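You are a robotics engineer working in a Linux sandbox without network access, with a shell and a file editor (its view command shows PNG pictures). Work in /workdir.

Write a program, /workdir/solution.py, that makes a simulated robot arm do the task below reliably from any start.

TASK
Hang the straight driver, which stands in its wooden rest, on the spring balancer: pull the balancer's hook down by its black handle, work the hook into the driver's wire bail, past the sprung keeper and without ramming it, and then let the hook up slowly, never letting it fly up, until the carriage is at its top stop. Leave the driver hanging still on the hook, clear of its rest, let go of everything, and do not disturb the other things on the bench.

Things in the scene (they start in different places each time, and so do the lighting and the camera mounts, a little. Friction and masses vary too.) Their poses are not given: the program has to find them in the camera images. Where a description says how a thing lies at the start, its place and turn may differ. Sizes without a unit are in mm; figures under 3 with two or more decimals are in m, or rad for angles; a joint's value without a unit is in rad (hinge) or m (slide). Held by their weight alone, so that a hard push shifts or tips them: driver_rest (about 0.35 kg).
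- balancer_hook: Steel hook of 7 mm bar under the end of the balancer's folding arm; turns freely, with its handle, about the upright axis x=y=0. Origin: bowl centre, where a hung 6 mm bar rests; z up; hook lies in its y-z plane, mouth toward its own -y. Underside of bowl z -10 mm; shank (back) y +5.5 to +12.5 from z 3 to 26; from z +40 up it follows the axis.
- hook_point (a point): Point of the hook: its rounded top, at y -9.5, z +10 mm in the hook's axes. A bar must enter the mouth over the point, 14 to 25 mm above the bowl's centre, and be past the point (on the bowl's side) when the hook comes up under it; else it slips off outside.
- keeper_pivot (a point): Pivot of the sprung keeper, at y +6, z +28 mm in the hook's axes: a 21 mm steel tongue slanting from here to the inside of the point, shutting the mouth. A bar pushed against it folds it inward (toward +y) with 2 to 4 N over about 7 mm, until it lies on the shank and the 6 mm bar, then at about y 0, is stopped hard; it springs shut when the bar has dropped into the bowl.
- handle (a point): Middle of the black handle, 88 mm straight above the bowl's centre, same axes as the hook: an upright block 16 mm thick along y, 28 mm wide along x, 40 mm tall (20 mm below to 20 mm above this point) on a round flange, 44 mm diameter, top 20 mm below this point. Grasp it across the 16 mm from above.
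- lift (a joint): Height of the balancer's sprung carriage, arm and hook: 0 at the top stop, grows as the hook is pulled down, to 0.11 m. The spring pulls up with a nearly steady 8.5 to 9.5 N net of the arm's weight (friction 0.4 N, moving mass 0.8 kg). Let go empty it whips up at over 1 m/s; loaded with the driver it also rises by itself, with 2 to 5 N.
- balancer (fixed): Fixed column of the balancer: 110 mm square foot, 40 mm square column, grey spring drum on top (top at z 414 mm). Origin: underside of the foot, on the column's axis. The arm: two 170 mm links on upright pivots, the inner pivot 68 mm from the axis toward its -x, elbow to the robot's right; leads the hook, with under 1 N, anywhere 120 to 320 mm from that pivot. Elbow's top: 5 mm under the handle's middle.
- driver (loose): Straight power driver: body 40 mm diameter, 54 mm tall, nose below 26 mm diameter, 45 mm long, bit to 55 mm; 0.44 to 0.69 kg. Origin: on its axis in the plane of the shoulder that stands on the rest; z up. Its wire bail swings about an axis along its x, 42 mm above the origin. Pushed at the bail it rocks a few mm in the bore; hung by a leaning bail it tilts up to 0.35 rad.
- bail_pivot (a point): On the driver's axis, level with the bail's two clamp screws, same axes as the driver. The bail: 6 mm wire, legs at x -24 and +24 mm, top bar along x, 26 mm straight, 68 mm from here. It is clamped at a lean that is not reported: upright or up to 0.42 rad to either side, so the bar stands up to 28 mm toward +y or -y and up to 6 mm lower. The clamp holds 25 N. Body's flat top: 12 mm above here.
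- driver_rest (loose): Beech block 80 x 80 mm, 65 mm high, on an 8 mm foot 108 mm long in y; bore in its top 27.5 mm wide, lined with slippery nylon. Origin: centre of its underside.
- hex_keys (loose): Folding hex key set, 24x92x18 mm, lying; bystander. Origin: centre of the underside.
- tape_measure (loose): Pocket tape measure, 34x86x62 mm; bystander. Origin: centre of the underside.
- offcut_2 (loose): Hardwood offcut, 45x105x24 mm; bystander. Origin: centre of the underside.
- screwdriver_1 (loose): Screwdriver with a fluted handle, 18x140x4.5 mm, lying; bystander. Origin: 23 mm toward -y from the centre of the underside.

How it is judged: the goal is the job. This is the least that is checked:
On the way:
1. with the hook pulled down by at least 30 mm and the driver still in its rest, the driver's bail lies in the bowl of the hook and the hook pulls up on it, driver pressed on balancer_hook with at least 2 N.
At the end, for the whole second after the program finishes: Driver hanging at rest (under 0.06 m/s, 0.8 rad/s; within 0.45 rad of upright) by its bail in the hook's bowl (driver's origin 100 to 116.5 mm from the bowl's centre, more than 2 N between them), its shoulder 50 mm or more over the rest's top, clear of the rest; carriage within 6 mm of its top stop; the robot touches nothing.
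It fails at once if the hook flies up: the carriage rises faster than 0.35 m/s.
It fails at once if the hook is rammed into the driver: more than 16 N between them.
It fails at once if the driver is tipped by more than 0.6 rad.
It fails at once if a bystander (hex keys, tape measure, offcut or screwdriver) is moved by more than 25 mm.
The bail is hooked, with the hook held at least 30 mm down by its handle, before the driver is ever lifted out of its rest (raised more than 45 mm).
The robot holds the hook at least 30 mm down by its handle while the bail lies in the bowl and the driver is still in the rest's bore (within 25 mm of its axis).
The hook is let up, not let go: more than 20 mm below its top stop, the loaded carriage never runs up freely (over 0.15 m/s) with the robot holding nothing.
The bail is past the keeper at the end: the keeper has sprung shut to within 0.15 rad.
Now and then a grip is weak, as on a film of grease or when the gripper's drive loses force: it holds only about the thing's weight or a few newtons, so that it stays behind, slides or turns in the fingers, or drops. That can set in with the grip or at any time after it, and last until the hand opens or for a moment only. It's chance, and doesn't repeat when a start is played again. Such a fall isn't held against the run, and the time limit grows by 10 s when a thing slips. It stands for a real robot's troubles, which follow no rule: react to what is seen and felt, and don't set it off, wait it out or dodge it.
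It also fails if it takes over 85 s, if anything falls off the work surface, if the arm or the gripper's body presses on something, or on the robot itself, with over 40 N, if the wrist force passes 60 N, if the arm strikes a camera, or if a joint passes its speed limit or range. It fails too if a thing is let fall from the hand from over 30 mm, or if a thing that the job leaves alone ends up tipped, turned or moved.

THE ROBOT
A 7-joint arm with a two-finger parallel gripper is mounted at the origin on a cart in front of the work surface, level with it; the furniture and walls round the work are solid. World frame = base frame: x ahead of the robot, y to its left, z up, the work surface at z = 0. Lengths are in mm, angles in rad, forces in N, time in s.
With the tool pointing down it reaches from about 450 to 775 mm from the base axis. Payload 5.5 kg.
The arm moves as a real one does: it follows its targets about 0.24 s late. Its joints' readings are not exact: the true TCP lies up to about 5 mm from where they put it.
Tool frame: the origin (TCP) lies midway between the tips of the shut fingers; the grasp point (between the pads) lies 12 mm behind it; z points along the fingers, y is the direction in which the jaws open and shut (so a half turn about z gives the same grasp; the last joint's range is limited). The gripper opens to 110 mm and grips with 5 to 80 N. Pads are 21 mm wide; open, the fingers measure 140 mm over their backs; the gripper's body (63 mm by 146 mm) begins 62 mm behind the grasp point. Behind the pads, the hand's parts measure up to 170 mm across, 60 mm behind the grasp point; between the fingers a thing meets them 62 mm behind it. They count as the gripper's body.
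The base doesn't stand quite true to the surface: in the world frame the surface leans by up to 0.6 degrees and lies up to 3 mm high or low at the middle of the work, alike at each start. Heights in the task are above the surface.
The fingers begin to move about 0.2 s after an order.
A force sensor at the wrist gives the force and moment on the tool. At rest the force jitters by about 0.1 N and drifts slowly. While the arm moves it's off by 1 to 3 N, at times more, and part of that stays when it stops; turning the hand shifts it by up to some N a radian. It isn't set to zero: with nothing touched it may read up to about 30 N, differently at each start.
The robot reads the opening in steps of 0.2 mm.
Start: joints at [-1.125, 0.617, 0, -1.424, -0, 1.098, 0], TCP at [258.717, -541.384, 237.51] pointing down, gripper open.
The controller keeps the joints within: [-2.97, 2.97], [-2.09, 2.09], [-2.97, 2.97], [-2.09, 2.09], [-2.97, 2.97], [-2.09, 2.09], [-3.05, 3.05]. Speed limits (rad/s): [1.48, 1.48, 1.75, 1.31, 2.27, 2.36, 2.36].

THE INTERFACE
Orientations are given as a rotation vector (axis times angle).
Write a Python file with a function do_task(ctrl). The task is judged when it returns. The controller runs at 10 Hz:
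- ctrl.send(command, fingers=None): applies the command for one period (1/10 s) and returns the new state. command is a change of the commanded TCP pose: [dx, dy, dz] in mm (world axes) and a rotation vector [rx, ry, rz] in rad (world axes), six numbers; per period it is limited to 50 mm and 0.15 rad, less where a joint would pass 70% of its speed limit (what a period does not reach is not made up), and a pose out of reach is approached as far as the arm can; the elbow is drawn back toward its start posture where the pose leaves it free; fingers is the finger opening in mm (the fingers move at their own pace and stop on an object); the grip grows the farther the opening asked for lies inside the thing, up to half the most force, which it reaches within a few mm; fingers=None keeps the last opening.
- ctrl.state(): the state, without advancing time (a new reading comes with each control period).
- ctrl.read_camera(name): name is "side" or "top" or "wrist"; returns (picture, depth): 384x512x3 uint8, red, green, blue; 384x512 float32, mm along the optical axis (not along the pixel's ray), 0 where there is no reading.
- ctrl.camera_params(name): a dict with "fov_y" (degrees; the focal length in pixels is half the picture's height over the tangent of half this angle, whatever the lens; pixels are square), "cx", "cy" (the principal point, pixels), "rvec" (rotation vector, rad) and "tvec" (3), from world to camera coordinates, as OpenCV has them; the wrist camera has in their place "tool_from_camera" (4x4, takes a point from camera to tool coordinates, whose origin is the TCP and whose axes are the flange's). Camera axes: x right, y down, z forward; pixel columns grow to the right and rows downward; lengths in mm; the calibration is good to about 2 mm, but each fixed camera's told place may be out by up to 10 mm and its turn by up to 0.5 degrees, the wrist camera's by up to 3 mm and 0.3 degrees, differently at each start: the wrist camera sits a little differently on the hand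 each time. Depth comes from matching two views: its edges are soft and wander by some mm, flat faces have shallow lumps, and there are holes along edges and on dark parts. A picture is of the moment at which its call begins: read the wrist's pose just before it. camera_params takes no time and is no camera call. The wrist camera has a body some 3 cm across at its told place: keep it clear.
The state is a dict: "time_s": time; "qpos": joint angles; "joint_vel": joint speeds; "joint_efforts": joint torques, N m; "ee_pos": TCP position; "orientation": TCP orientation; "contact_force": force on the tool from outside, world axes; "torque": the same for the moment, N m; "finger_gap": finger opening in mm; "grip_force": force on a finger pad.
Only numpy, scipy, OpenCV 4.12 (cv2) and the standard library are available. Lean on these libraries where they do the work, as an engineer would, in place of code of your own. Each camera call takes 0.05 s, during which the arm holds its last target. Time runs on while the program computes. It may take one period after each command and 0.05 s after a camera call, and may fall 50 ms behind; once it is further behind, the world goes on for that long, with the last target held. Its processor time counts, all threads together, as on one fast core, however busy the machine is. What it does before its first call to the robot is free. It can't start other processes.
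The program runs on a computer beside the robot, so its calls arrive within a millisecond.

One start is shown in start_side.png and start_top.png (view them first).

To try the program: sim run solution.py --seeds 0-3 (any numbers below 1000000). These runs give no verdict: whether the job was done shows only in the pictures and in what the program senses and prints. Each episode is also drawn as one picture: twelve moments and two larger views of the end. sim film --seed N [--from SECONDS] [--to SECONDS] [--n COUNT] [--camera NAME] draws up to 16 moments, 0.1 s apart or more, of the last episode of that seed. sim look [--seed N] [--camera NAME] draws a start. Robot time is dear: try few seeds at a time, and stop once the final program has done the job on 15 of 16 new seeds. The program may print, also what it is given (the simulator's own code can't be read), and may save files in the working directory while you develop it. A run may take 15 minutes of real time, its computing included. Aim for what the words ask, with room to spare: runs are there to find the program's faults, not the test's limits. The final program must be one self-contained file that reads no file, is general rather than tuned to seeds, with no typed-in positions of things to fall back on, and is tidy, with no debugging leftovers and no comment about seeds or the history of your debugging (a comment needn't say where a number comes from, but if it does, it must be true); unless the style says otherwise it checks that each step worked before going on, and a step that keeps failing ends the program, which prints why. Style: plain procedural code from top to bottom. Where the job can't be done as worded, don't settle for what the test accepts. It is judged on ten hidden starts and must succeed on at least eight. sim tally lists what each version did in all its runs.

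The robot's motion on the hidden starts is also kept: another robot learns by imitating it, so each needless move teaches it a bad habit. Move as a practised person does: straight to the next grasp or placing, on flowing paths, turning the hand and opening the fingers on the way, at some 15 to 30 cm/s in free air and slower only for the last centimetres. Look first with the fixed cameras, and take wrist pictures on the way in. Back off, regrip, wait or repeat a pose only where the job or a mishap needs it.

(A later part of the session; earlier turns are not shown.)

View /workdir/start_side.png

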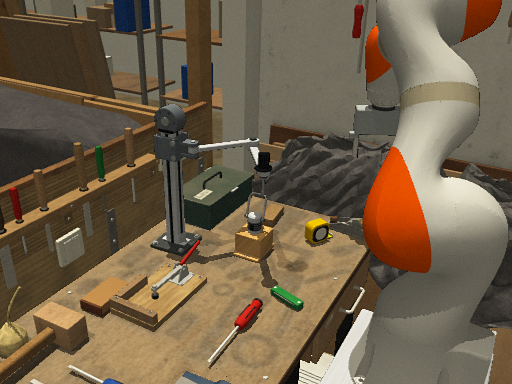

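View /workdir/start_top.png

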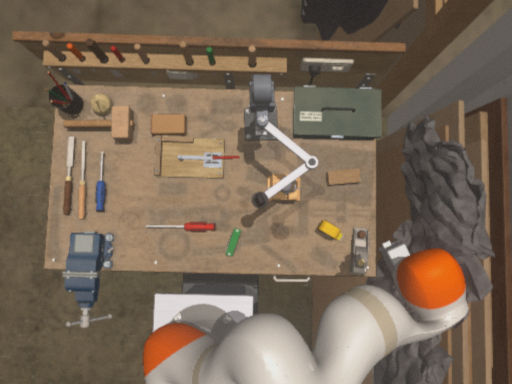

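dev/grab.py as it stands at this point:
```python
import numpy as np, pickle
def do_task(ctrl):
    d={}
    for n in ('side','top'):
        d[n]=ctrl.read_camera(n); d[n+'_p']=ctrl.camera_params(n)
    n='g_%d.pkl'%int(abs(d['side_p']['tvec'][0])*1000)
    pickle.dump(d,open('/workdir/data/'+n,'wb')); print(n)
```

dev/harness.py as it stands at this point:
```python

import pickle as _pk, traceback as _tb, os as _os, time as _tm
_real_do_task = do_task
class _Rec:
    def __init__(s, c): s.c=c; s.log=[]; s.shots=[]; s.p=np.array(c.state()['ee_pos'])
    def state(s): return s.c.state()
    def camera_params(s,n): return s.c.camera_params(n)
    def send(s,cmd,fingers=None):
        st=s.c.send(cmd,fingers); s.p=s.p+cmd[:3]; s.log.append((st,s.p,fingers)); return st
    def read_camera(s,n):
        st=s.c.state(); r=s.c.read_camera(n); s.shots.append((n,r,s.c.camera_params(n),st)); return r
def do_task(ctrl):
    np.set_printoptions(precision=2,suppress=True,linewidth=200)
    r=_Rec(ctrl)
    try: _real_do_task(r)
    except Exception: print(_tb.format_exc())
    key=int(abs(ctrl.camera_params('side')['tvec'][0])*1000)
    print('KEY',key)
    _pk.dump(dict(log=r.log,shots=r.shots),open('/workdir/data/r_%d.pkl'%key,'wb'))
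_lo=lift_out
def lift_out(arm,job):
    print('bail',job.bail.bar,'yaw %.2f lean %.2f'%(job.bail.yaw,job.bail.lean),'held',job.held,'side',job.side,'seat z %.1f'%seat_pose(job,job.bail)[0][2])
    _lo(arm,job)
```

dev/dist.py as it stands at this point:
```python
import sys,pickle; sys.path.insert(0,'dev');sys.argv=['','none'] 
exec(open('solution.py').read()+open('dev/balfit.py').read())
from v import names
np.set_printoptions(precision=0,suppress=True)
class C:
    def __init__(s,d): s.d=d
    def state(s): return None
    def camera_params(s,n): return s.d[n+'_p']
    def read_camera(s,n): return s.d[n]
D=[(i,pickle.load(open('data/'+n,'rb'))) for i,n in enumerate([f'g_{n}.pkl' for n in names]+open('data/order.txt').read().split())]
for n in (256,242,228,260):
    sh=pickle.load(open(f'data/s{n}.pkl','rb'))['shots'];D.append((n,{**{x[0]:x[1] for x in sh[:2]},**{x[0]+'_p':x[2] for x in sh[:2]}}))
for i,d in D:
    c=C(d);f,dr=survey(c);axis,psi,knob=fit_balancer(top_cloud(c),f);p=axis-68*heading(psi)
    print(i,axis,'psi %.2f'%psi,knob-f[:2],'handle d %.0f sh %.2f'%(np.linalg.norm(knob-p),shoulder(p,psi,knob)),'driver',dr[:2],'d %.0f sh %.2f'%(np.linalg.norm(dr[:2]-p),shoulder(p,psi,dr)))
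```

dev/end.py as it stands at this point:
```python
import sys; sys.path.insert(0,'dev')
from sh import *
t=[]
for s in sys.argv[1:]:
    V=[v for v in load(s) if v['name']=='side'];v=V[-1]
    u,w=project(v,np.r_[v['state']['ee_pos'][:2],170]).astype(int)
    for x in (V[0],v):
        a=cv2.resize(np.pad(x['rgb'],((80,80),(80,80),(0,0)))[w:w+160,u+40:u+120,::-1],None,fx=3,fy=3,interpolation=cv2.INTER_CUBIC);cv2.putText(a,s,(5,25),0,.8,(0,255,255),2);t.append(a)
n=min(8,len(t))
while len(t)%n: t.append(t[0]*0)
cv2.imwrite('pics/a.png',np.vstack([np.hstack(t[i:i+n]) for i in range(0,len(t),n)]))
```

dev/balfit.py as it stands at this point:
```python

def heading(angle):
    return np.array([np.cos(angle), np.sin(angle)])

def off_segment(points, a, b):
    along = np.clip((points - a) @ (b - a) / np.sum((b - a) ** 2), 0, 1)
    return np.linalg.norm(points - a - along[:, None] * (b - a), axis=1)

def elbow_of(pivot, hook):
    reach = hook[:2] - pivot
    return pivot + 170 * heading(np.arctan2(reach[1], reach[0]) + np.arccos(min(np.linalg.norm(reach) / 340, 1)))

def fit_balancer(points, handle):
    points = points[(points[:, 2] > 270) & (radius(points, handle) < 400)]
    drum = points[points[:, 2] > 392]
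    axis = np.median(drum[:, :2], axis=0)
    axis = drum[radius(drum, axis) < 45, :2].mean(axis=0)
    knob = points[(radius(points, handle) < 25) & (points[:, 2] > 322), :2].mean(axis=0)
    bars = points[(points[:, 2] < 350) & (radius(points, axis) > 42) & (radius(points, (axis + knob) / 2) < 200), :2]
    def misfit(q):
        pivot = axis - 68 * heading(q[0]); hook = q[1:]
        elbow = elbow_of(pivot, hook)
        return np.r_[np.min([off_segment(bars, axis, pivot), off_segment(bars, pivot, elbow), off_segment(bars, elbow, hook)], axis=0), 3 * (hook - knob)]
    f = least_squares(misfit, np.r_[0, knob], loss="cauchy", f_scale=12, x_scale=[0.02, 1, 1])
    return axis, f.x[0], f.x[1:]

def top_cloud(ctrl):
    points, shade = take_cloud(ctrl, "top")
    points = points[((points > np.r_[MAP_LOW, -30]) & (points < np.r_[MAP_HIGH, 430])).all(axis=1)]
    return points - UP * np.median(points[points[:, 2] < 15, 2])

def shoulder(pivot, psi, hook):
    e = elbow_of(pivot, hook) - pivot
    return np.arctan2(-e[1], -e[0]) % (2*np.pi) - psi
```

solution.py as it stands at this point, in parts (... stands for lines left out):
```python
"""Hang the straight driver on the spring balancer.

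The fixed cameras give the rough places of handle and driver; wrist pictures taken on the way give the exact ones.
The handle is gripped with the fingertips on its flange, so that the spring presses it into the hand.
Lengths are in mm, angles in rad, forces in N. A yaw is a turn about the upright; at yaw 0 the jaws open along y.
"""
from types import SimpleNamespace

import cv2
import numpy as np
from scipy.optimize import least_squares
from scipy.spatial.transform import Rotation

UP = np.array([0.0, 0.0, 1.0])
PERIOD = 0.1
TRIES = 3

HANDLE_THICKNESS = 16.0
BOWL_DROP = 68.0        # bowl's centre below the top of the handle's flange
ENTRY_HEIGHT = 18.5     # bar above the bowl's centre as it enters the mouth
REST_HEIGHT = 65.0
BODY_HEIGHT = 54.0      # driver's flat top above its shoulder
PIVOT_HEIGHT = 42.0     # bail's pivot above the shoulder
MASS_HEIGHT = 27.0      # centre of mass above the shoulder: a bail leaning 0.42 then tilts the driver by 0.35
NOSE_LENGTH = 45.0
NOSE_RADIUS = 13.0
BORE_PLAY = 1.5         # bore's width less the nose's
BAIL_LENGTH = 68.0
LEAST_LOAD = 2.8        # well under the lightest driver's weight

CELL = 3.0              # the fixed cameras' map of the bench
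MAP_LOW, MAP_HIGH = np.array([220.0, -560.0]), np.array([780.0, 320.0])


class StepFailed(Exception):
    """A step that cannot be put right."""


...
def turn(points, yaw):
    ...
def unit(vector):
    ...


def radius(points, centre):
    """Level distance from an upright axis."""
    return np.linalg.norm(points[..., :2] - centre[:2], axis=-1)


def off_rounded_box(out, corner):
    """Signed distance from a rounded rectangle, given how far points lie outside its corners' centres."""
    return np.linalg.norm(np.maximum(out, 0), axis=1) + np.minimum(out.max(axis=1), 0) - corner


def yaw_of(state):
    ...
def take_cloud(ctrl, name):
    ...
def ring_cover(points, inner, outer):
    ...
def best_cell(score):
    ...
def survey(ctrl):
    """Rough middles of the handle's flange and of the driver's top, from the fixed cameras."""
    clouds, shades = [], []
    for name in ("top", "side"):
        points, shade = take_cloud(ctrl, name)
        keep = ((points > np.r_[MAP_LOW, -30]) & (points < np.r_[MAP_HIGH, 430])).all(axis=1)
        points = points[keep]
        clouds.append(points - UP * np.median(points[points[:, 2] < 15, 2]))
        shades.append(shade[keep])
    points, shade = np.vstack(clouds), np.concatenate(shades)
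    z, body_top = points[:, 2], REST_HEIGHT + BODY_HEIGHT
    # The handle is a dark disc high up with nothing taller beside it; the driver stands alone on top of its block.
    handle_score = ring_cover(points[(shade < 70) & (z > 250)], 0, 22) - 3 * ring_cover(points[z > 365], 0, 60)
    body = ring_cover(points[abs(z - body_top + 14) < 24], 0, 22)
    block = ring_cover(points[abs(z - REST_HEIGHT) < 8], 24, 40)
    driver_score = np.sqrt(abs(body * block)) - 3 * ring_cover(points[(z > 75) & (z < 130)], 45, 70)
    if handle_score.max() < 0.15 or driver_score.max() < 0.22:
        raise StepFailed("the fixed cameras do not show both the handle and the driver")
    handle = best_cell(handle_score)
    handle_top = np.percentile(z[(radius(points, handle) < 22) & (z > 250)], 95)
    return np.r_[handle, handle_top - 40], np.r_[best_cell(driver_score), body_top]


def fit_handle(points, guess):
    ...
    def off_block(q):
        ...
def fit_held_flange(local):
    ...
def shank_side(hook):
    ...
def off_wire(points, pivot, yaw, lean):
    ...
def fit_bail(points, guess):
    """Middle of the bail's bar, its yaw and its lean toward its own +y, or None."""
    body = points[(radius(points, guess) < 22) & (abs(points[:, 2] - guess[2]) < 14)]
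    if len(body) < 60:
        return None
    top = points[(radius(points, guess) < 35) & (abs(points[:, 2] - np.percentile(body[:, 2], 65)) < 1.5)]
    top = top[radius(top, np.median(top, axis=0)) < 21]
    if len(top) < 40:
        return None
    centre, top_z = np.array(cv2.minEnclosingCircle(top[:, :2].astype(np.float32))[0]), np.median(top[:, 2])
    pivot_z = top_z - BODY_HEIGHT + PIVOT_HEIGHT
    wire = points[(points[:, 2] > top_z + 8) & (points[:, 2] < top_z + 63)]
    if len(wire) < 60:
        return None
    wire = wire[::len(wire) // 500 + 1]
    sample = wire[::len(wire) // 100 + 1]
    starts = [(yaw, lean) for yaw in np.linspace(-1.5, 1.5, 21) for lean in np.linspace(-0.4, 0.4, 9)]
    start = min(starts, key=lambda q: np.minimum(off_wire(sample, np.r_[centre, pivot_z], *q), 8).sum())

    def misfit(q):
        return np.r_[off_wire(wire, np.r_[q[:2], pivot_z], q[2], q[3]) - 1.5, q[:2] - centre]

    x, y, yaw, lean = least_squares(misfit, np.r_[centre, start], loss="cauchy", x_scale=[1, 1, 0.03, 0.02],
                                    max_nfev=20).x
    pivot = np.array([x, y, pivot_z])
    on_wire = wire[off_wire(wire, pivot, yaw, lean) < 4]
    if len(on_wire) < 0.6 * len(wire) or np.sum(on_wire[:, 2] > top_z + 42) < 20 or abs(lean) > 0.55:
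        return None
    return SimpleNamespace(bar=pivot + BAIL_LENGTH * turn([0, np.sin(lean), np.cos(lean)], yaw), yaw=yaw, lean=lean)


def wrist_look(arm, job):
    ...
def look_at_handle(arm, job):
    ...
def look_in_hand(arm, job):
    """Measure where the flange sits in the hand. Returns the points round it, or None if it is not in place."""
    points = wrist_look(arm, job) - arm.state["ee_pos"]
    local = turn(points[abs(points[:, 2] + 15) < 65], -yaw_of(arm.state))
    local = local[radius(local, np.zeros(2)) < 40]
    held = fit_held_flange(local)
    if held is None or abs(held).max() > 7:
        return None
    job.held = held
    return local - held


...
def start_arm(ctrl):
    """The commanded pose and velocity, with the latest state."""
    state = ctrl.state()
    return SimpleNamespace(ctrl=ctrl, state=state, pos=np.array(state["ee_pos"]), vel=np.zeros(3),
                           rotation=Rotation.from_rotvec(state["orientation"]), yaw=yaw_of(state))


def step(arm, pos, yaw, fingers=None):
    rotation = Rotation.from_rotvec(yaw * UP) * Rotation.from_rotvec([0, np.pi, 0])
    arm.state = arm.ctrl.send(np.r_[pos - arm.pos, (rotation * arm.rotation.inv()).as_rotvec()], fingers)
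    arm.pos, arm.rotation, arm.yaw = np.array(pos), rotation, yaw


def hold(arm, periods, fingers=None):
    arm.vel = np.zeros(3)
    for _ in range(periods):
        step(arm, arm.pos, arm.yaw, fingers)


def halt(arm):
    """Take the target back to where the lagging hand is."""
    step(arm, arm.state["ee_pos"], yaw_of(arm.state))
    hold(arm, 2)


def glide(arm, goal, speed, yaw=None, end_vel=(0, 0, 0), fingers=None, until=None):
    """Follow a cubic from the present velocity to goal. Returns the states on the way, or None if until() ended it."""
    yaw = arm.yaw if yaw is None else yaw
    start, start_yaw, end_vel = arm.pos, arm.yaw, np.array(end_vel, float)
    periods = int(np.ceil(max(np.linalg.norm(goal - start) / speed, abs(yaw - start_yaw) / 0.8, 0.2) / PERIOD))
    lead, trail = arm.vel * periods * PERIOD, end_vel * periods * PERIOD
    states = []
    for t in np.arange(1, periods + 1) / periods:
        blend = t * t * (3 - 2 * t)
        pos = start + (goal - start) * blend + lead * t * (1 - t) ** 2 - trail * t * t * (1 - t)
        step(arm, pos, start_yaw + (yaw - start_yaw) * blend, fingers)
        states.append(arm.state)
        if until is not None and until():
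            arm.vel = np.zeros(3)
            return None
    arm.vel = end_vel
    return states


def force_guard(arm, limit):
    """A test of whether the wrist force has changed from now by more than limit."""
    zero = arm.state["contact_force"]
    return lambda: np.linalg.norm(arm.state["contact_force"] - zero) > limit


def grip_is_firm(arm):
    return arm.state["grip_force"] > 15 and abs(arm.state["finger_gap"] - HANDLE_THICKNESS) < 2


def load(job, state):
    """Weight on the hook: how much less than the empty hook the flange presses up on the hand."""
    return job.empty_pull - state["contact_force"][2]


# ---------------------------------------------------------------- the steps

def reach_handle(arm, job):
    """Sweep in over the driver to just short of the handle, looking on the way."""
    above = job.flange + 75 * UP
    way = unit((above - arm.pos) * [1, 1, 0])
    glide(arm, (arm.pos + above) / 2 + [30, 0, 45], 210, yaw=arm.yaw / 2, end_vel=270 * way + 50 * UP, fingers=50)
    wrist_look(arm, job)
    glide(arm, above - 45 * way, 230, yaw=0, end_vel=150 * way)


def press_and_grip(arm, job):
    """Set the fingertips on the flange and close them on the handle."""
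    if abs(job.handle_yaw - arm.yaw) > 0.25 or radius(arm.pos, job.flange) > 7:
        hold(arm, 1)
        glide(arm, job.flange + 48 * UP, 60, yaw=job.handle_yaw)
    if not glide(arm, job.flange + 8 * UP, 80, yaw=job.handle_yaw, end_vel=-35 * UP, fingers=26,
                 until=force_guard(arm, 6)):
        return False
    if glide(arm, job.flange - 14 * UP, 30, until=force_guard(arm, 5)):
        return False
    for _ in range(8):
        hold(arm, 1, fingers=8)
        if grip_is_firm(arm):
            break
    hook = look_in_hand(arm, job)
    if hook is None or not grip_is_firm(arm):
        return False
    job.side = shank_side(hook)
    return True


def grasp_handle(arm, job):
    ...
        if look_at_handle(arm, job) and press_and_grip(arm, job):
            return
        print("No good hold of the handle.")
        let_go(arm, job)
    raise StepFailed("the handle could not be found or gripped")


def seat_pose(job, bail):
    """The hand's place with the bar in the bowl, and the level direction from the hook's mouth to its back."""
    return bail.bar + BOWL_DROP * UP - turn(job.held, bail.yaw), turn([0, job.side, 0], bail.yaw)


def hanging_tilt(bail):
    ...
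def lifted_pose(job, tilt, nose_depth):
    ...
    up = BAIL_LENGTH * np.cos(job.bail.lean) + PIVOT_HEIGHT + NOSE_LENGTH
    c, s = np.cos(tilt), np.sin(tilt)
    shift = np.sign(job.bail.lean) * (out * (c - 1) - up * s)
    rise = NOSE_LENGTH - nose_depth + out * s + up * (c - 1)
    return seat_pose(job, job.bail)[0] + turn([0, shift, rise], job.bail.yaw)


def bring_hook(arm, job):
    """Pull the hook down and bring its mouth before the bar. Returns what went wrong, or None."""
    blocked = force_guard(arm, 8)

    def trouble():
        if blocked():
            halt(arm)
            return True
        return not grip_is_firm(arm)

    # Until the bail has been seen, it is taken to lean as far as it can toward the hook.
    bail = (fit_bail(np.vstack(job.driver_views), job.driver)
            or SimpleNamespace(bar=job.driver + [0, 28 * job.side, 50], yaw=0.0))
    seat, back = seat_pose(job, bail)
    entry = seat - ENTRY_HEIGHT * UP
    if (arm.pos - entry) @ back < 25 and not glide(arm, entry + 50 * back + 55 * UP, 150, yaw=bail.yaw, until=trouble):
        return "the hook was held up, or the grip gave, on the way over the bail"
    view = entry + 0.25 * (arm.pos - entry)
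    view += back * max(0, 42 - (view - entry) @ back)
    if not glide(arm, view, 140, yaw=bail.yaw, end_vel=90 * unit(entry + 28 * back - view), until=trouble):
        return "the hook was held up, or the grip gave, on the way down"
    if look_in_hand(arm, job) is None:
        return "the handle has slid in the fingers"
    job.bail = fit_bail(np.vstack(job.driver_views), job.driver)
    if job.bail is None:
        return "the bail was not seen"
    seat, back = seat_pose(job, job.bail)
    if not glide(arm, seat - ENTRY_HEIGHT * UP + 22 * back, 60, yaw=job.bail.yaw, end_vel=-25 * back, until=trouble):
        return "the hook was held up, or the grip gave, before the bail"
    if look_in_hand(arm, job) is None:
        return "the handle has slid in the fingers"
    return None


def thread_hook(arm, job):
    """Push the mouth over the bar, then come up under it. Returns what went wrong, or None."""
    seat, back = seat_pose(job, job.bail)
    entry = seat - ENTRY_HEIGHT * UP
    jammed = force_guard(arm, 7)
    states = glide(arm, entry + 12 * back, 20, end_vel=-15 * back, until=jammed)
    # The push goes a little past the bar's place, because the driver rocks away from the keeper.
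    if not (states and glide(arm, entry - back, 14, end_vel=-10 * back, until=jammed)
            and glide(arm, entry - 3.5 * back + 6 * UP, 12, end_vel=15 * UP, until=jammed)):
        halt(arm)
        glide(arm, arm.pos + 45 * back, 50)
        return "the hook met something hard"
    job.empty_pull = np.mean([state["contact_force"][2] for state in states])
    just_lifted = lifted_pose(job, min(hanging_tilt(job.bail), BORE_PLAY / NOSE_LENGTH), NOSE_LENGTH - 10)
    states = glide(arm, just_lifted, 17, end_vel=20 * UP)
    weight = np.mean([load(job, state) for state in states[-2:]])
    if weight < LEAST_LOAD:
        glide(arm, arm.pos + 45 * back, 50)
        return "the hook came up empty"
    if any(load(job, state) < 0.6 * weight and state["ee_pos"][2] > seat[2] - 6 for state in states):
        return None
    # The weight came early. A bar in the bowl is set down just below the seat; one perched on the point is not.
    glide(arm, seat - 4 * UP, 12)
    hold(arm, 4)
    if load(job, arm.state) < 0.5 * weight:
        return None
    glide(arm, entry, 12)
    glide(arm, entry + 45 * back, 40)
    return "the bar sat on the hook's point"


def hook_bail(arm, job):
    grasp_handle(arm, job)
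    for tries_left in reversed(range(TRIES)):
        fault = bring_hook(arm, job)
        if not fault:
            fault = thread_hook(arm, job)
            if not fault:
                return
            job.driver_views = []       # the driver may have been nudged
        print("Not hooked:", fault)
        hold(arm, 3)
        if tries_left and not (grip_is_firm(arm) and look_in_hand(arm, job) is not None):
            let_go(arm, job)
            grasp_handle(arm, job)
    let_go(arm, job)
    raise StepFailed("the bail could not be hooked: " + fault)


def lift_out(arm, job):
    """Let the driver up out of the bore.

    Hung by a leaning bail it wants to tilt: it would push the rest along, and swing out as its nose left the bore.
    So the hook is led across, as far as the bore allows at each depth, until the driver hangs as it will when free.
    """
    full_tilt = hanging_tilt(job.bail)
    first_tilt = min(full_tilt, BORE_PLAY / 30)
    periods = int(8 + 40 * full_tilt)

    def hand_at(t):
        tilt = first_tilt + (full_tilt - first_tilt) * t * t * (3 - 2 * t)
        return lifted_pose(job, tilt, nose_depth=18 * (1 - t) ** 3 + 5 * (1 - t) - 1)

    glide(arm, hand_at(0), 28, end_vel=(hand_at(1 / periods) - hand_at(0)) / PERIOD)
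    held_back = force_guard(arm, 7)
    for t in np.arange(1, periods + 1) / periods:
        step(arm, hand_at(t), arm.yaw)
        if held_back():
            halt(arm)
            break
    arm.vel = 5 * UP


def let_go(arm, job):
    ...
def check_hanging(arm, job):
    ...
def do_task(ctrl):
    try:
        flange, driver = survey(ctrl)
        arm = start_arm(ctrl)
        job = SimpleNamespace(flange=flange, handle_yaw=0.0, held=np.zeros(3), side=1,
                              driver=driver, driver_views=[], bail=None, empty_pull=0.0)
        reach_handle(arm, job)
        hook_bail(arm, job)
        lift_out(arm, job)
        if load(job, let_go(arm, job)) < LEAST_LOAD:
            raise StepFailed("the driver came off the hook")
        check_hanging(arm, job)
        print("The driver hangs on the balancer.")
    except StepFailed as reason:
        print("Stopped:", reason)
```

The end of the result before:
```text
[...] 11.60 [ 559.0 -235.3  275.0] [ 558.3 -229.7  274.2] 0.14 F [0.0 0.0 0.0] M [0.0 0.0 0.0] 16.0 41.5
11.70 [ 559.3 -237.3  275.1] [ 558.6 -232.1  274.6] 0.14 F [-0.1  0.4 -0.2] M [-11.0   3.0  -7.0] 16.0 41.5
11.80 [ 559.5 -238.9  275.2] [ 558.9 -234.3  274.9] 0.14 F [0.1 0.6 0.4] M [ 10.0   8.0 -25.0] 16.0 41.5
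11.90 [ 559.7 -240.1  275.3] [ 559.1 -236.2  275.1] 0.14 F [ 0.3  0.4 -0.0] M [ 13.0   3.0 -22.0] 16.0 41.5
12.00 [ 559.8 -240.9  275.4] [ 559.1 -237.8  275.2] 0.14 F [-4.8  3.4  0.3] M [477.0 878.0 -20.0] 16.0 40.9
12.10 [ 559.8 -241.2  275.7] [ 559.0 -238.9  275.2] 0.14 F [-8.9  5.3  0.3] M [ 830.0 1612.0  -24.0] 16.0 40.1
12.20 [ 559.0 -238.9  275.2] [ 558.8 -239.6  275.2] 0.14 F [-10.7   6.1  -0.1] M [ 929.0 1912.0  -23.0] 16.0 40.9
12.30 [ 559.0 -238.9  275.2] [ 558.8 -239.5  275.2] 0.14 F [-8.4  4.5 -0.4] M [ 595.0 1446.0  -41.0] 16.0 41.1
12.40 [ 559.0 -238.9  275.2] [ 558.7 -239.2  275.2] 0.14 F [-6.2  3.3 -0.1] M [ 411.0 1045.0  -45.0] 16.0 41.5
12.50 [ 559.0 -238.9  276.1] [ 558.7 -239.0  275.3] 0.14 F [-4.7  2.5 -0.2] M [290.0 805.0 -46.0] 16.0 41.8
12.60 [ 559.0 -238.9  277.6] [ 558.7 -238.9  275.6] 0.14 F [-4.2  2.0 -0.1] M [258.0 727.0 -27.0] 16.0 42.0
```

```bash
cd /workdir; cat > dev/grab.py <<'E'
import numpy as np, pickle
def do_task(ctrl):
    sh=[(n,ctrl.read_camera(n),ctrl.camera_params(n),ctrl.state()) for n in ('top','side')]
    key=int(abs(ctrl.camera_params('side')['tvec'][0])*1000); print('KEY',key)
    pickle.dump(dict(shots=sh),open('/workdir/data/r_%d.pkl'%key,'wb'))
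E
S="0 23 202 209 210 211 231 234 235 241 242 247 248 258 270 229 218 253"
for s in $S; do k=$(sim run dev/grab.py --seeds $s | awk '/KEY/{print $2}'); mv data/r_$k.pkl data/q$s.pkl; done
cat > dev/dist2.py <<'E'
import sys,pickle
exec(open('solution.py').read()+open('dev/balfit.py').read())
np.set_printoptions(precision=0,suppress=True)
class C:
    def __init__(s,d): s.d=d
    def state(s): return None
    def camera_params(s,n): return s.d[n+'_p']
    def read_camera(s,n): return s.d[n]
t=[]
for n in sys.argv[1:]:
    sh=pickle.load(open(f'data/q{n}.pkl','rb'))['shots'];c=C({**{x[0]:x[1] for x in sh[:2]},**{x[0]+'_p':x[2] for x in sh[:2]}})
    f,dr=survey(c);P=top_cloud(c);axis,psi,knob=fit_balancer(P,f);p=axis-68*heading(psi);E=p-170*heading(psi+2.25)
    print(n,axis,'psi %.2f'%psi,'driver',dr[:2],'d %.0f sh %.2f margin %.0f'%(np.linalg.norm(dr[:2]-p),shoulder(p,psi,dr),np.linalg.norm(dr[:2]-E)-170))
    im=np.full((460,320,3),255,np.uint8);X=lambda q:(int((-60-q[1])*.8),int((780-q[0])*.9*.8/.9))
    col=cv2.applyColorMap(np.clip(P[:,2:]/130*255,0,255).astype(np.uint8),cv2.COLORMAP_TURBO)[:,0]
    for i in np.argsort(P[:,2]): cv2.circle(im,X(P[i]),1,tuple(int(x) for x in col[i]),-1)
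    cv2.circle(im,X(E),136,(255,255,255),1);cv2.circle(im,X(p),263,(255,255,255),1);cv2.circle(im,X(dr),4,(255,0,255),-1);cv2.putText(im,n,(5,450),0,.8,(0,255,255),2);t.append(im)
cv2.imwrite('pics/a.png',np.vstack([np.hstack(t[i:i+6]) for i in range(0,18,6)]))
E
python3 dev/dist2.py $S
```

View /workdir/pics/a.png

```text
0 [ 693. -158.] psi -0.28 driver [ 570. -258.] d 133 sh 2.57 margin -41
23 [ 689. -162.] psi -0.16 driver [ 530. -256.] d 139 sh 2.16 margin 11
202 [ 693. -144.] psi 0.08 driver [ 522. -388.] d 259 sh 1.78 margin 78
209 [ 696. -191.] psi -0.22 driver [ 534. -276.] d 139 sh 2.17 margin 10
210 [ 650. -186.] psi 0.05 driver [ 512. -322.] d 149 sh 2.15 margin 13
211 [ 675. -191.] psi 0.07 driver [ 582. -372.] d 178 sh 2.37 margin -19
231 [ 673. -148.] psi -0.05 driver [ 522. -246.] d 132 sh 2.10 margin 17
234 [ 664. -195.] psi -0.07 driver [ 512. -366.] d 195 sh 2.16 margin 14
235 [ 681. -150.] psi -0.22 driver [ 560. -262.] d 137 sh 2.54 margin -38
241 [ 645. -175.] psi -0.01 driver [ 510. -304.] d 146 sh 2.23 margin 3
242 [ 659. -139.] psi -0.20 driver [ 594. -300.] d 175 sh 2.81 margin -89
247 [ 696. -195.] psi -0.02 driver [ 534. -436.] d 259 sh 1.92 margin 55
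248 [ 663. -187.] psi 0.10 driver [ 542. -318.] d 135 sh 2.23 margin 2
258 [ 700. -146.] psi -0.13 driver [ 582. -394.] d 262 sh 2.20 margin 9
270 [ 661. -161.] psi -0.09 driver [ 506. -384.] d 246 sh 2.06 margin 32
229 [ 704. -163.] psi -0.08 driver [ 338. -352.] d 355 sh 0.66 margin 226
218 [ 673. -145.] psi 0.05 driver [ 356. -268.] d 276 sh 1.03 margin 191
253 [ 686. -195.] psi 0.09 driver [ 426. -406.] d 281 sh 1.33 margin 151
```

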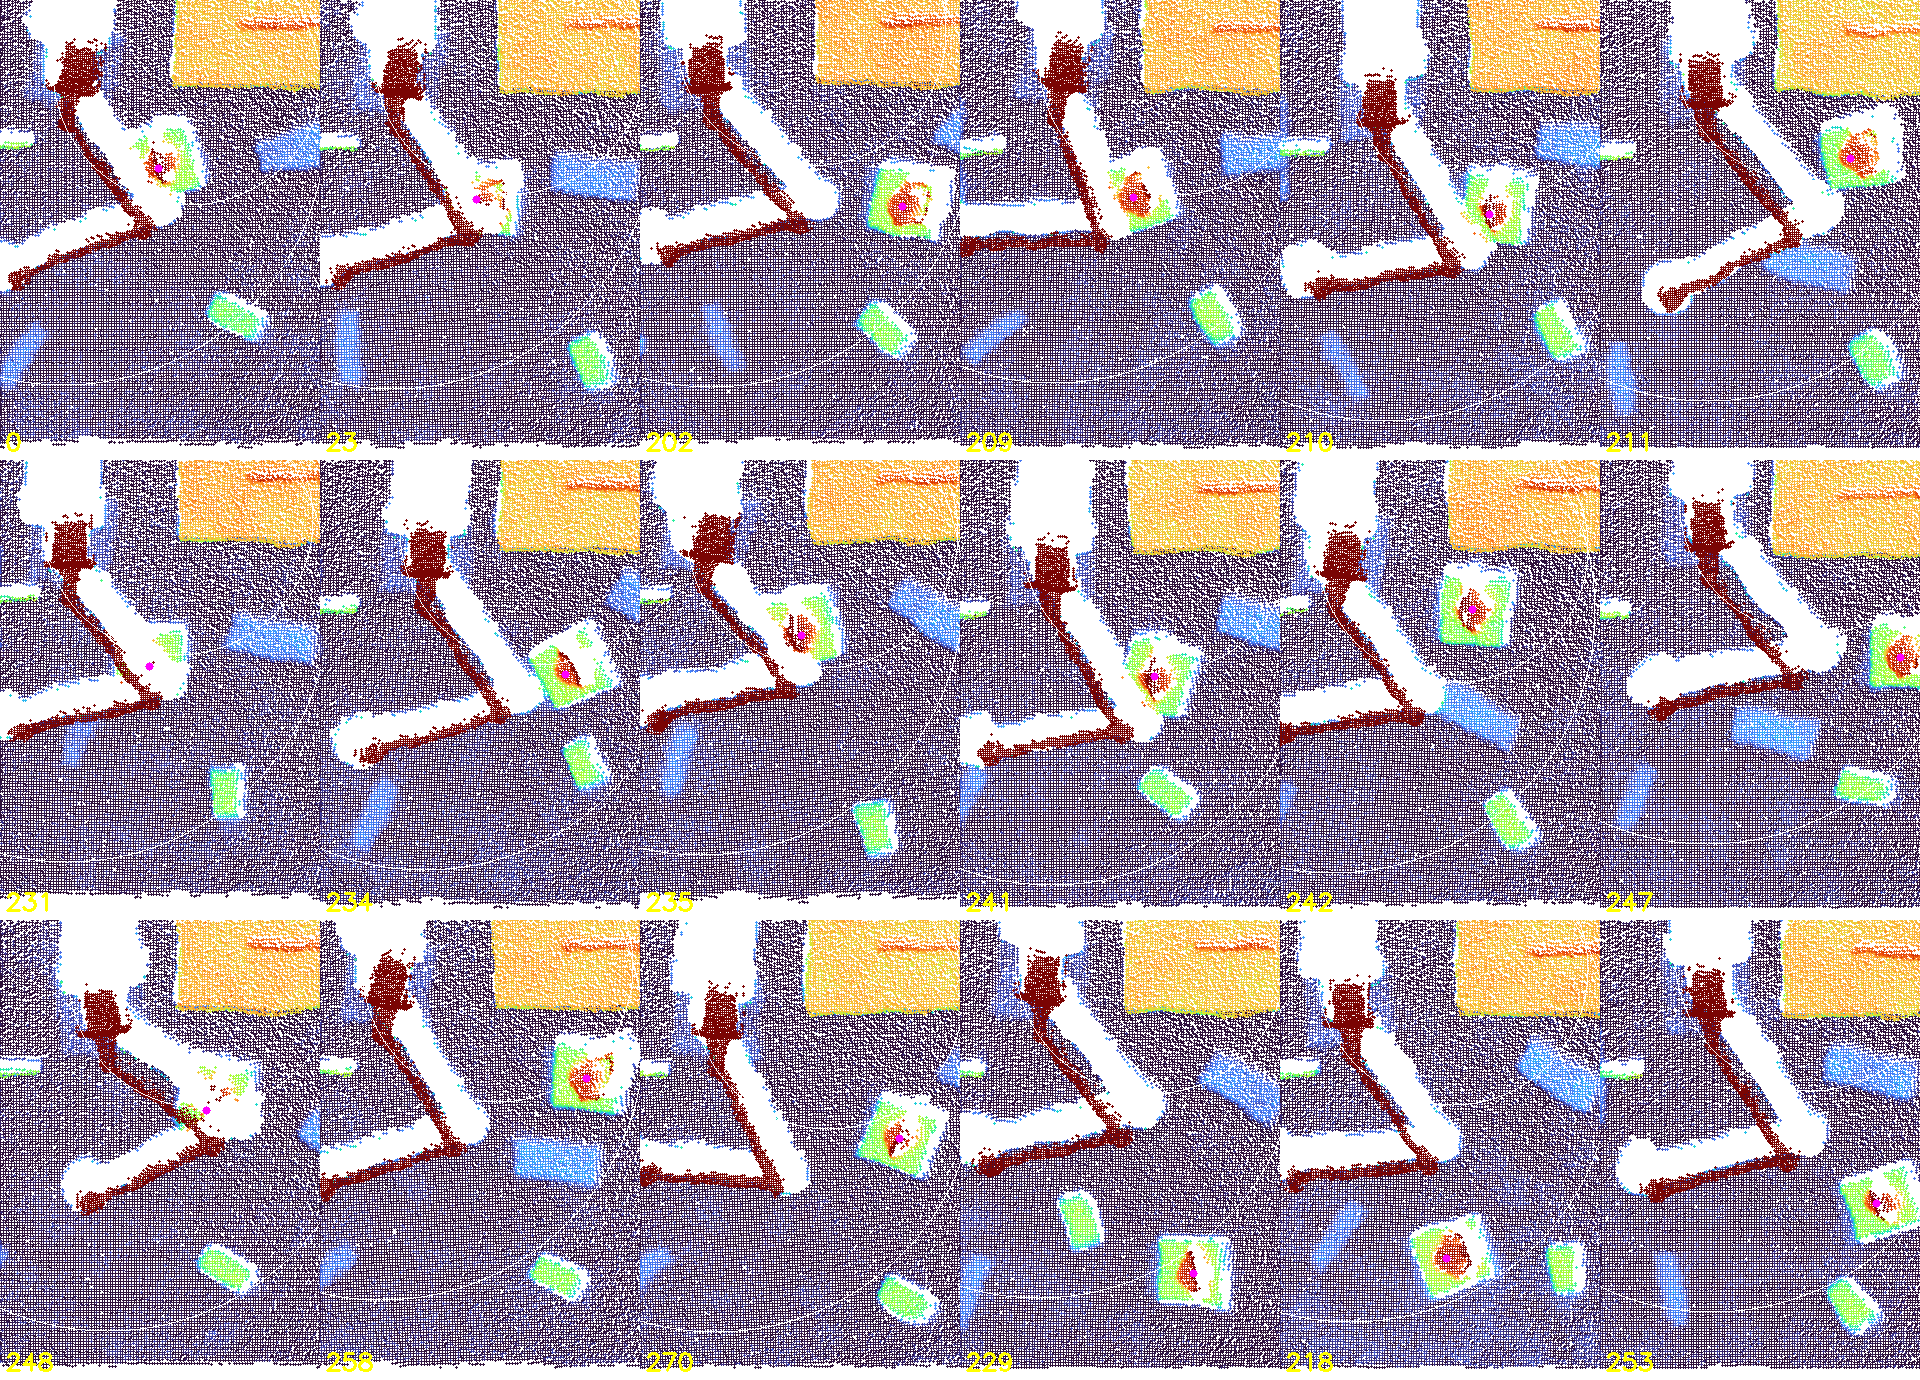

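```bash
cd /workdir; cp solution.py dev/v_before_slide.py; python3 - <<'E'
s=open('solution.py').read()
def rep(a,b):
    global s
    assert s.count(a)==1,a
    s=s.replace(a,b)
def between(a,b): return s[s.index(a):s.index(b)]
rep('''so that the spring presses it into the hand.
''','''so that the spring presses it into the hand.
A driver that stands where the balancer's arm cannot lead the hook is first slid into reach, in its rest.
''')
rep("from scipy.spatial.transform","from scipy.spatial import cKDTree\nfrom scipy.spatial.transform")
rep('''BAIL_LENGTH = 68.0
''','''BAIL_LENGTH = 68.0
BAIL_WIDTH = 54.0       # over its legs
''')
rep('''
CELL = 3.0 ''','''
LINK = 170.0            # the balancer's arm
PIVOT_OFFSET = 68.0
SHOULDER_STOP = 2.25    # measured: how far the inner link swings to the right from the balancer's -x
FULL_STRETCH = 329.0    # measured: hook to inner pivot with the elbow at its stop

CELL = 3.0 ''')
rep('''def off_rounded_box''','''def heading(angle):
    return turn([1, 0, 0], angle)


def off_segment(points, start, end):
    """Level distance from a line segment."""
    run = (end - start)[:2]
    along = np.clip((points[..., :2] - start[:2]) @ run / (run @ run), 0, 1)
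    return radius(points[..., :2] - along[..., None] * run, start)


def elbow_place(pivot, hook):
    reach = hook - pivot
    bend = np.arccos(min(radius(hook, pivot) / (2 * LINK), 1))
    return pivot + LINK * heading(np.arctan2(reach[1], reach[0]) + bend)


def off_rounded_box''')
rep('''    """Rough middles of the handle's flange and of the driver's top, from the fixed cameras."""''',
'''    """Rough middles of the handle's flange and of the driver's top, and the top camera's points over the bench."""''')
rep('''np.r_[best_cell(driver_score), body_top]
''','''np.r_[best_cell(driver_score), body_top], clouds[0][clouds[0][:, 2] > 9]


def fit_balancer(points, handle):
    """The column's axis, its yaw, and the places of the arm's pivot, elbow and hook, from the top camera's points."""
    points = points[(points[:, 2] > 270) & (radius(points, handle) < 400)]
    drum = points[points[:, 2] > 392]
    knob = points[(radius(points, handle) < 25) & (points[:, 2] > handle[2] + 15)]
    if len(drum) < 30 or len(knob) < 3:
        raise StepFailed("the top camera does not show the balancer")
    column = drum[radius(drum, np.median(drum, axis=0)) < 45].mean(axis=0) * [1, 1, 0]
    knob = knob[:, :2].mean(axis=0)
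    bars = points[(points[:, 2] < 350) & (radius(points, column) > 42) & (off_segment(points, column, handle) < 200)]

    def joints(q):
        pivot, hook = column - PIVOT_OFFSET * heading(q[0]), np.r_[q[1:], 0]
        return np.array([column, pivot, elbow_place(pivot, hook), hook])

    def misfit(q):
        chain = joints(q)
        return np.r_[np.min([off_segment(bars, *chain[i:i + 2]) for i in range(3)], axis=0), q[1:] - knob]

    q = least_squares(misfit, np.r_[0, knob], loss="cauchy", f_scale=12, x_scale=[0.02, 1, 1], max_nfev=20).x
    return joints(q), q[0]


def align_map(job, points):
    """Shift the top camera's map, whose told place is off, onto what the wrist camera sees round the driver."""
    points = points[(radius(points, job.driver) < 250) & (abs(points[:, 2] - 145) < 175)]
    points = points - UP * np.median(points[points[:, 2] < 10, 2])
    raised = points[points[:, 2] > 15]
    _, one_per_cell = np.unique((raised[:, :2] // 6) @ [1000, 1], return_index=True)
    sample, tree = raised[one_per_cell[::len(one_per_cell) // 300 + 1]], cKDTree(job.map)
    shift = np.zeros(3)
    for pitch in (7, 2):
        options = shift + pitch * np.mgrid[-3:4, -3:4, 0:1].reshape(3, -1).T
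        gaps = tree.query(sample - options[:, None], distance_upper_bound=10)[0]
        shift = options[np.minimum(gaps, 10).sum(axis=1).argmin()]
    job.map, job.joints = job.map + shift, job.joints + shift
''')
rep('''    """The column's axis, its yaw, and the places of the arm's pivot, elbow and hook, from the top camera's points."""''',
'''    """Level places of the column, the arm's pivot, its elbow and the hook; and the column's yaw."""''')
# motion with tilt
rep("yaw=yaw_of(state))\n","yaw=yaw_of(state), tilt=0.0)\n")
rep('''def step(arm, pos, yaw, fingers=None):
    rotation = Rotation.from_rotvec(yaw * UP) * Rotation.from_rotvec([0, np.pi, 0])
''','''def step(arm, pos, yaw, tilt=0.0, fingers=None):
    """One period toward a pose. The tilt leans the hand about the jaws' axis, to the wrist camera's side."""
    rotation = Rotation.from_rotvec(yaw * UP) * Rotation.from_rotvec([0, np.pi + tilt, 0])
''')
rep("arm.pos, arm.rotation, arm.yaw = np.array(pos), rotation, yaw","arm.pos, arm.rotation, arm.yaw, arm.tilt = np.array(pos), rotation, yaw, tilt")
rep("step(arm, arm.pos, arm.yaw, fingers)","step(arm, arm.pos, arm.yaw, arm.tilt, fingers)")
rep('yaw_of(arm.state))\n    hold','yaw_of(arm.state), arm.tilt)\n    hold')
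rep(between("def glide(","def force_guard"),'''def glide(arm, goal, speed, yaw=None, tilt=None, end_vel=(0, 0, 0), fingers=None, until=None):
    """Follow a cubic from the present velocity to goal. Returns the states on the way, or None if until() ended it."""
    start, angles, end_vel = arm.pos, np.array([arm.yaw, arm.tilt]), np.array(end_vel, float)
    swing = np.array([arm.yaw if yaw is None else yaw, arm.tilt if tilt is None else tilt]) - angles
    periods = int(np.ceil(max(np.linalg.norm(goal - start) / speed, np.linalg.norm(swing) / 0.75, 0.2) / PERIOD))
    lead, trail = arm.vel * periods * PERIOD, end_vel * periods * PERIOD
    states = []
    for t in np.arange(1, periods + 1) / periods:
        blend = t * t * (3 - 2 * t)
        pos = start + (goal - start) * blend + lead * t * (1 - t) ** 2 - trail * t * t * (1 - t)
        step(arm, pos, *(angles + swing * blend), fingers)
        states.append(arm.state)
        if until is not None and until():
            arm.vel = np.zeros(3)
            return None
    arm.vel = end_vel
    return states


''')
rep(between("def grip_is_firm","def load("),'''def grip_is_firm(arm, width=HANDLE_THICKNESS):
    return arm.state["grip_force"] > 15 and abs(arm.state["finger_gap"] - width) < 0.12 * width


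def close_on(arm, width):
    for _ in range(8):
        hold(arm, 1, fingers=width - 8)
        if grip_is_firm(arm, width):
            return True
    return False


''')
rep('''    for _ in range(8):
        hold(arm, 1, fingers=8)
        if grip_is_firm(arm):
            break
    hook = look_in_hand(arm, job)
    if hook is None or not grip_is_firm(arm):
''','''    hook = look_in_hand(arm, job) if close_on(arm, HANDLE_THICKNESS) else None
    if hook is None:
''')
geo=between("def seat_pose","def bring_hook")
rep(geo,'')
rep(between("# ---------------------------------------------------------------- the steps","def press_and_grip"),'''# ---------------------------------------------------------------- planning

def seat_pose(job, bail):
    """The hand's place with the bar in the bowl, and the level direction from the hook's mouth to its back."""
    return bail.bar + BOWL_DROP * UP - turn(job.held, bail.yaw), turn([0, job.side, 0], bail.yaw)


def hanging_tilt(bail):
    """The driver's tilt when it hangs free, with its centre of mass under the bar."""
    return np.arctan2(BAIL_LENGTH * np.sin(abs(bail.lean)),
                      BAIL_LENGTH * np.cos(bail.lean) + PIVOT_HEIGHT - MASS_HEIGHT)


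def bar_travel(bail, tilt, nose_depth):
    """How far the bar has moved once the driver is tilted about the edge of its nose's end, nose_depth in the bore."""
    out = BAIL_LENGTH * np.sin(abs(bail.lean)) - NOSE_RADIUS
    up = BAIL_LENGTH * np.cos(bail.lean) + PIVOT_HEIGHT + NOSE_LENGTH
    c, s = np.cos(tilt), np.sin(tilt)
    across = np.sign(bail.lean) * (out * (c - 1) - up * s)
    return turn([0, across, NOSE_LENGTH - nose_depth + out * s + up * (c - 1)], bail.yaw)


def reach_margin(job, bail, shift=0.0):
    """The least room that hooking this bail leaves at the arm's two stops and between wrist camera and drum."""
    column, pivot, _, home = job.joints
    bar, back = bail.bar + shift, turn([0, job.side, 0], bail.yaw)
    places = np.vstack([np.linspace(home, bar + 22 * back, 8),
                        bar - 4 * back, bar + bar_travel(bail, hanging_tilt(bail), 0)])
    stopped_elbow = pivot - LINK * heading(job.column_yaw + SHOULDER_STOP)
    camera = turn(places + turn(job.camera_place, bail.yaw) - column, -job.column_yaw)
    return min(radius(places, stopped_elbow).min() - LINK, FULL_STRETCH - radius(places, pivot).max(),
               off_rounded_box(abs(camera[:, :2]) - [33, 24], 15).min())


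def leg_grasp(bail):
    """Place, yaw, tilt and upward tool axis for a grip on the bail's legs from the right.

    The hand leans as far as the robot's reach allows, so that it stays under and beside the balancer's links.
    """
    yaw = bail.yaw - np.pi / 2
    legs = bail.pivot + 0.45 * (bail.bar - bail.pivot)
    for tilt in np.arange(0.8, 0.15, -0.05):
        axis = turn([np.sin(tilt), 0, np.cos(tilt)], yaw)
        if radius(legs + 330 * axis, np.zeros(2)) < 765:       # the robot's wrist, with the hand drawn back
            break
    return legs - 12 * axis, yaw, tilt, axis


def plan_slide(job, bail):
    """The shortest straight slide of the rest, over free bench, that brings the bail well within reach; or None."""
    column, pivot, elbow, home = job.joints
    place, _, _, axis = leg_grasp(bail)
    wrist = place + axis * (job.flange[2] - place[2]) / axis[2]     # where the hand passes the links' height
    things = turn(job.map[job.map[:, 2] < 150] - bail.pivot, -bail.yaw)[:, :2]
    things = things[(abs(things) > [54, 60]).any(axis=1) & (np.linalg.norm(things, axis=1) < 280)]

    def is_free(shift):
        way = np.linspace(0, turn(shift, -bail.yaw)[:2], 8)
        struck = (abs(things - way[:, None]) < [45, 59]).all(axis=2).any(axis=0)
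        return (struck.sum() < 4 and radius(bail.pivot + shift, column) > 140
                and min(off_segment(wrist + shift, pivot, elbow), off_segment(wrist + shift, elbow, home)) > 75)

    for length in range(20, 200, 10):
        shifts = [length * heading(angle) for angle in np.linspace(0, 2 * np.pi, 24, endpoint=False)]
        for margin, index in sorted(((reach_margin(job, bail, s), i) for i, s in enumerate(shifts)), reverse=True):
            if margin > 20 and is_free(shifts[index]):
                return shifts[index]
    return None


# ---------------------------------------------------------------- the steps

def sweep_over_driver(arm, job):
    """The first half of the way to the handle, with a look at the driver."""
    above = job.flange + 75 * UP
    way = unit((above - arm.pos) * [1, 1, 0])
    glide(arm, (arm.pos + above) / 2 + [30, 0, 45], 210, yaw=arm.yaw / 2, end_vel=270 * way + 50 * UP, fingers=50)
    align_map(job, wrist_look(arm, job))


def pass_beside_driver(arm, job):
    """Come to the right of driver and elbow, higher than the links, and look at the bail."""
    place = np.array([job.driver[0] - 40, min(job.driver[1], job.joints[2, 1]) - 120, job.flange[2] + 45])
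    place[:2] *= min(1, 690 / np.linalg.norm(place[:2]))
    glide(arm, place, 160, yaw=-1.1, tilt=0, end_vel=[0, 70, 20], fingers=BAIL_WIDTH + 28)
    align_map(job, wrist_look(arm, job))
    return fit_bail(np.vstack(job.driver_views), job.driver)


def slide_rest(arm, job, bail, shift):
    """Grip the bail's legs, take the driver's weight off its shoulder, and draw the rest along by the nose."""
    place, yaw, tilt, axis = leg_grasp(bail)
    glide(arm, place + 55 * axis, 140, yaw=yaw, tilt=tilt, end_vel=-70 * axis)
    wrist_look(arm, job)
    bail = fit_bail(np.vstack(job.driver_views), job.driver) or bail
    place, yaw, _, _ = leg_grasp(bail)
    if not glide(arm, place, 60, yaw=yaw, until=force_guard(arm, 7)):
        halt(arm)
    elif close_on(arm, BAIL_WIDTH):
        glide(arm, place + 4 * UP, 20)
        held_back = force_guard(arm, 15)
        glide(arm, arm.pos + shift, 55, until=lambda: held_back() or not grip_is_firm(arm, BAIL_WIDTH))
        glide(arm, arm.pos - 3 * UP, 10)
    hold(arm, 3, fingers=BAIL_WIDTH + 28)
    job.driver = np.r_[(bail.pivot + arm.pos - place)[:2], job.driver[2]]
    job.driver_views = []
    glide(arm, arm.pos + 55 * axis, 90, end_vel=90 * unit(axis + UP))


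def make_reachable(arm, job, least_margin):
    """Look at the bail, and if the hook cannot be led to it, slide the rest to where it can."""
    for tries_left in reversed(range(TRIES + 1)):
        bail = pass_beside_driver(arm, job)
        if bail is None or reach_margin(job, bail) >= least_margin:
            return
        shift = plan_slide(job, bail)
        if shift is None or not tries_left:
            break
        print("The bail is beyond the hook's reach; sliding the rest by %.0f mm." % np.linalg.norm(shift))
        slide_rest(arm, job, bail, shift)
    if reach_margin(job, bail) < -8:
        raise StepFailed("the bail is beyond the hook's reach, and the rest could not be slid nearer")


def reach_handle(arm, job):
    above = job.flange + 75 * UP
    way = unit((above - arm.pos) * [1, 1, 0])
    glide(arm, above - 45 * way, 230, yaw=0, end_vel=150 * way, fingers=50)


''')
rep("return SimpleNamespace(bar=pivot + BAIL_LENGTH * turn([0, np.sin(lean), np.cos(lean)], yaw), yaw=yaw, lean=lean)",
"bar = pivot + BAIL_LENGTH * turn([0, np.sin(lean), np.cos(lean)], yaw)\n    return SimpleNamespace(pivot=pivot, bar=bar, yaw=yaw, lean=lean)")
rep('''"""Middle of the bail's bar, its yaw''','''"""The bail's pivot, the middle of its bar, its yaw''')
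rep('''    just_lifted = lifted_pose(job, min(hanging_tilt(job.bail), BORE_PLAY / NOSE_LENGTH), NOSE_LENGTH - 10)
''','''    just_lifted = seat + bar_travel(job.bail, min(hanging_tilt(job.bail), BORE_PLAY / NOSE_LENGTH), NOSE_LENGTH - 10)
''')
rep("return lifted_pose(job, tilt, nose_depth=","return seat + bar_travel(job.bail, tilt, nose_depth=")
rep("    full_tilt = hanging_tilt(job.bail)\n","    seat, _ = seat_pose(job, job.bail)\n    full_tilt = hanging_tilt(job.bail)\n")
rep('''        if tries_left and not (grip_is_firm(arm) and look_in_hand(arm, job) is not None):
            let_go(arm, job)
            grasp_handle(arm, job)
''','''        if not tries_left:
            break
        if not grip_is_firm(arm) or look_in_hand(arm, job) is None:
            let_go(arm, job)
            grasp_handle(arm, job)
        elif job.bail is not None and reach_margin(job, job.bail) < 12:
            # The arm has probably met a stop: put the hook back, and bring the driver nearer.
            glide(arm, job.flange - 15 * UP, 90, yaw=job.handle_yaw)
            let_go(arm, job)
            make_reachable(arm, job, least_margin=15)
            reach_handle(arm, job)
            grasp_handle(arm, job)
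''')
rep(between("        flange, driver = survey","        hook_bail(arm, job)\n        lift_out"),'''        flange, driver, bench_map = survey(ctrl)
        joints, column_yaw = fit_balancer(bench_map, flange)
        camera_place = np.asarray(ctrl.camera_params("wrist")["tool_from_camera"])[:3, 3] * [-1, 1, -1]
        job = SimpleNamespace(map=bench_map, joints=joints, column_yaw=column_yaw, camera_place=camera_place,
                              flange=flange, handle_yaw=0.0, held=np.zeros(3), side=1,
                              driver=driver, driver_views=[], bail=None, empty_pull=0.0)
        arm = start_arm(ctrl)
        if reach_margin(job, SimpleNamespace(bar=driver, yaw=0.0, lean=0.0)) > 35:
            sweep_over_driver(arm, job)
        else:
            make_reachable(arm, job, least_margin=3)
        reach_handle(arm, job)
''')
open('solution.py','w').write(s)
E
cat > dev/off2.py <<'E'
import sys,pickle,time,numpy as np; sys.path.insert(0,'.')
import solution as S
from types import SimpleNamespace as NS
np.set_printoptions(precision=1,suppress=True,linewidth=200)
class C:
    def __init__(s,sh): s.sh=sh
    def state(s): return s.cur[3] if hasattr(s,'cur') else None
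    def camera_params(s,n): return s.cur[2] if n=='wrist' else [x for x in s.sh if x[0]==n][0][2]
    def read_camera(s,n): return s.cur[1] if n=='wrist' else [x for x in s.sh if x[0]==n][0][1]
for n in sys.argv[1:]:
    sh=pickle.load(open('data/%s.pkl'%n,'rb'))['shots'];c=C(sh);f,dr,m=S.survey(c);t=time.process_time();J,psi=S.fit_balancer(m,f);t1=time.process_time()-t
    job=NS(flange=f,driver=dr,driver_views=[],map=m,joints=J,column_yaw=psi,camera_place=np.array([79,-9,138]),side=1)
    up=NS(bar=dr+[0,0,56],pivot=dr-[0,0,12],yaw=0.,lean=0.);m0=S.reach_margin(job,up);W=[x for x in sh if x[0]=='wrist']
    if W:
        c.cur=W[0];arm=NS(ctrl=c,state=W[0][3]);P=S.wrist_look(arm,job);t=time.process_time();S.align_map(job,P);t=time.process_time()-t
        c.cur=W[1];arm.state=W[1][3];S.look_at_handle(arm,job);b=S.fit_bail(np.vstack(job.driver_views),dr)
        print(n,'psi %.2f'%psi,'shift',(job.joints-J)[0,:2],'handle resid',(job.flange-job.joints[3])[:2],'m0 %.0f m %.0f'%(m0,S.reach_margin(job,b) if b else 999),'t %.2f %.2f'%(t1,t))
    else:
        t=time.process_time();p=S.plan_slide(job,up);print(n,'m0 %.0f'%m0,p,'tilt %.2f'%S.leg_grasp(up)[2],'t %.2f'%(time.process_time()-t))
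E
python3 dev/off2.py s2 s3 s11 s13 s19 s20 s22 s100 s101 s102 s103 s226 s239 s254 s256 s228 s260 s242 q0 q23 q209 q210 q211 q231 q234 q235 q241 q242 q248 q258 q229
```

```text
s2 psi -0.15 shift [-9.  4.] handle resid [-1.8 -3.3] m0 104 m 100 t 0.05 0.10
s3 psi 0.05 shift [ 0. 12.] handle resid [-2.1 -0.5] m0 74 m 65 t 0.13 0.12
s11 psi -0.20 shift [7. 5.] handle resid [ 1.9 -1.6] m0 29 m 22 t 0.05 0.13
s13 psi -0.13 shift [-12.  -5.] handle resid [2.2 1.8] m0 11 m 12 t 0.05 0.14
s19 psi -0.20 shift [ -7. -11.] handle resid [-1.8  6.7] m0 -3 m -8 t 0.05 0.10
s20 psi 0.00 shift [ 4. 12.] handle resid [0.1 2.2] m0 9 m 14 t 0.06 0.11
s22 psi 0.08 shift [0. 3.] handle resid [-2.2  1.1] m0 28 m 26 t 0.12 0.12
s100 psi -0.20 shift [ 0. 21.] handle resid [ 1.7 -5.3] m0 116 m 101 t 0.05 0.13
s101 psi 0.07 shift [-5.  9.] handle resid [ 0.9 -4.5] m0 115 m 114 t 0.06 0.13
s102 psi -0.12 shift [-16.  -2.] handle resid [5.8 0.5] m0 102 m 90 t 0.09 0.13
s103 psi 0.09 shift [ -3. -16.] handle resid [-0.8  0.7] m0 94 m 95 t 0.06 0.16
s226 psi 0.18 shift [-14.   9.] handle resid [-1.7 -0.9] m0 78 m 52 t 0.06 0.13
s239 psi -0.04 shift [-9. 18.] handle resid [-0.8 -5. ] m0 61 m 56 t 0.05 0.13
s254 psi -0.16 shift [-14.   5.] handle resid [-2.6  0.6] m0 109 m 101 t 0.05 0.12
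s256 psi 0.02 shift [-7.  2.] handle resid [1.5 6.1] m0 14 m -6 t 0.05 0.13
s228 psi -0.12 shift [3. 3.] handle resid [1.6 1.9] m0 30 m 32 t 0.05 0.11
s260 psi -0.17 shift [ 0. -2.] handle resid [0.2 0.1] m0 39 m 35 t 0.06 0.14
s242 psi -0.19 shift [-2. -3.] handle resid [1.9 2.9] m0 -92 m -88 t 0.06 0.11
q0 m0 -42 None tilt 0.80 t 0.31
q23 m0 10 [-19.3   5.2   0. ] tilt 0.80 t 0.02
q209 m0 9 [-19.3   5.2   0. ] tilt 0.80 t 0.02
q210 m0 13 [-19.3  -5.2   0. ] tilt 0.80 t 0.03
q211 m0 -25 None tilt 0.35 t 0.32
q231 m0 17 [-20.   0.   0.] tilt 0.80 t 0.03
q234 m0 11 [-20.   0.   0.] tilt 0.65 t 0.03
q235 m0 -38 None tilt 0.80 t 0.30
q241 m0 3 [-20.   0.   0.] tilt 0.80 t 0.03
q242 m0 -92 None tilt 0.55 t 0.24
q248 m0 2 None tilt 0.70 t 0.36
q258 m0 -4 [-29.   -7.8   0. ] tilt 0.30 t 0.03
q229 m0 -28 [43.3 25.   0. ] tilt 0.80 t 0.05
```

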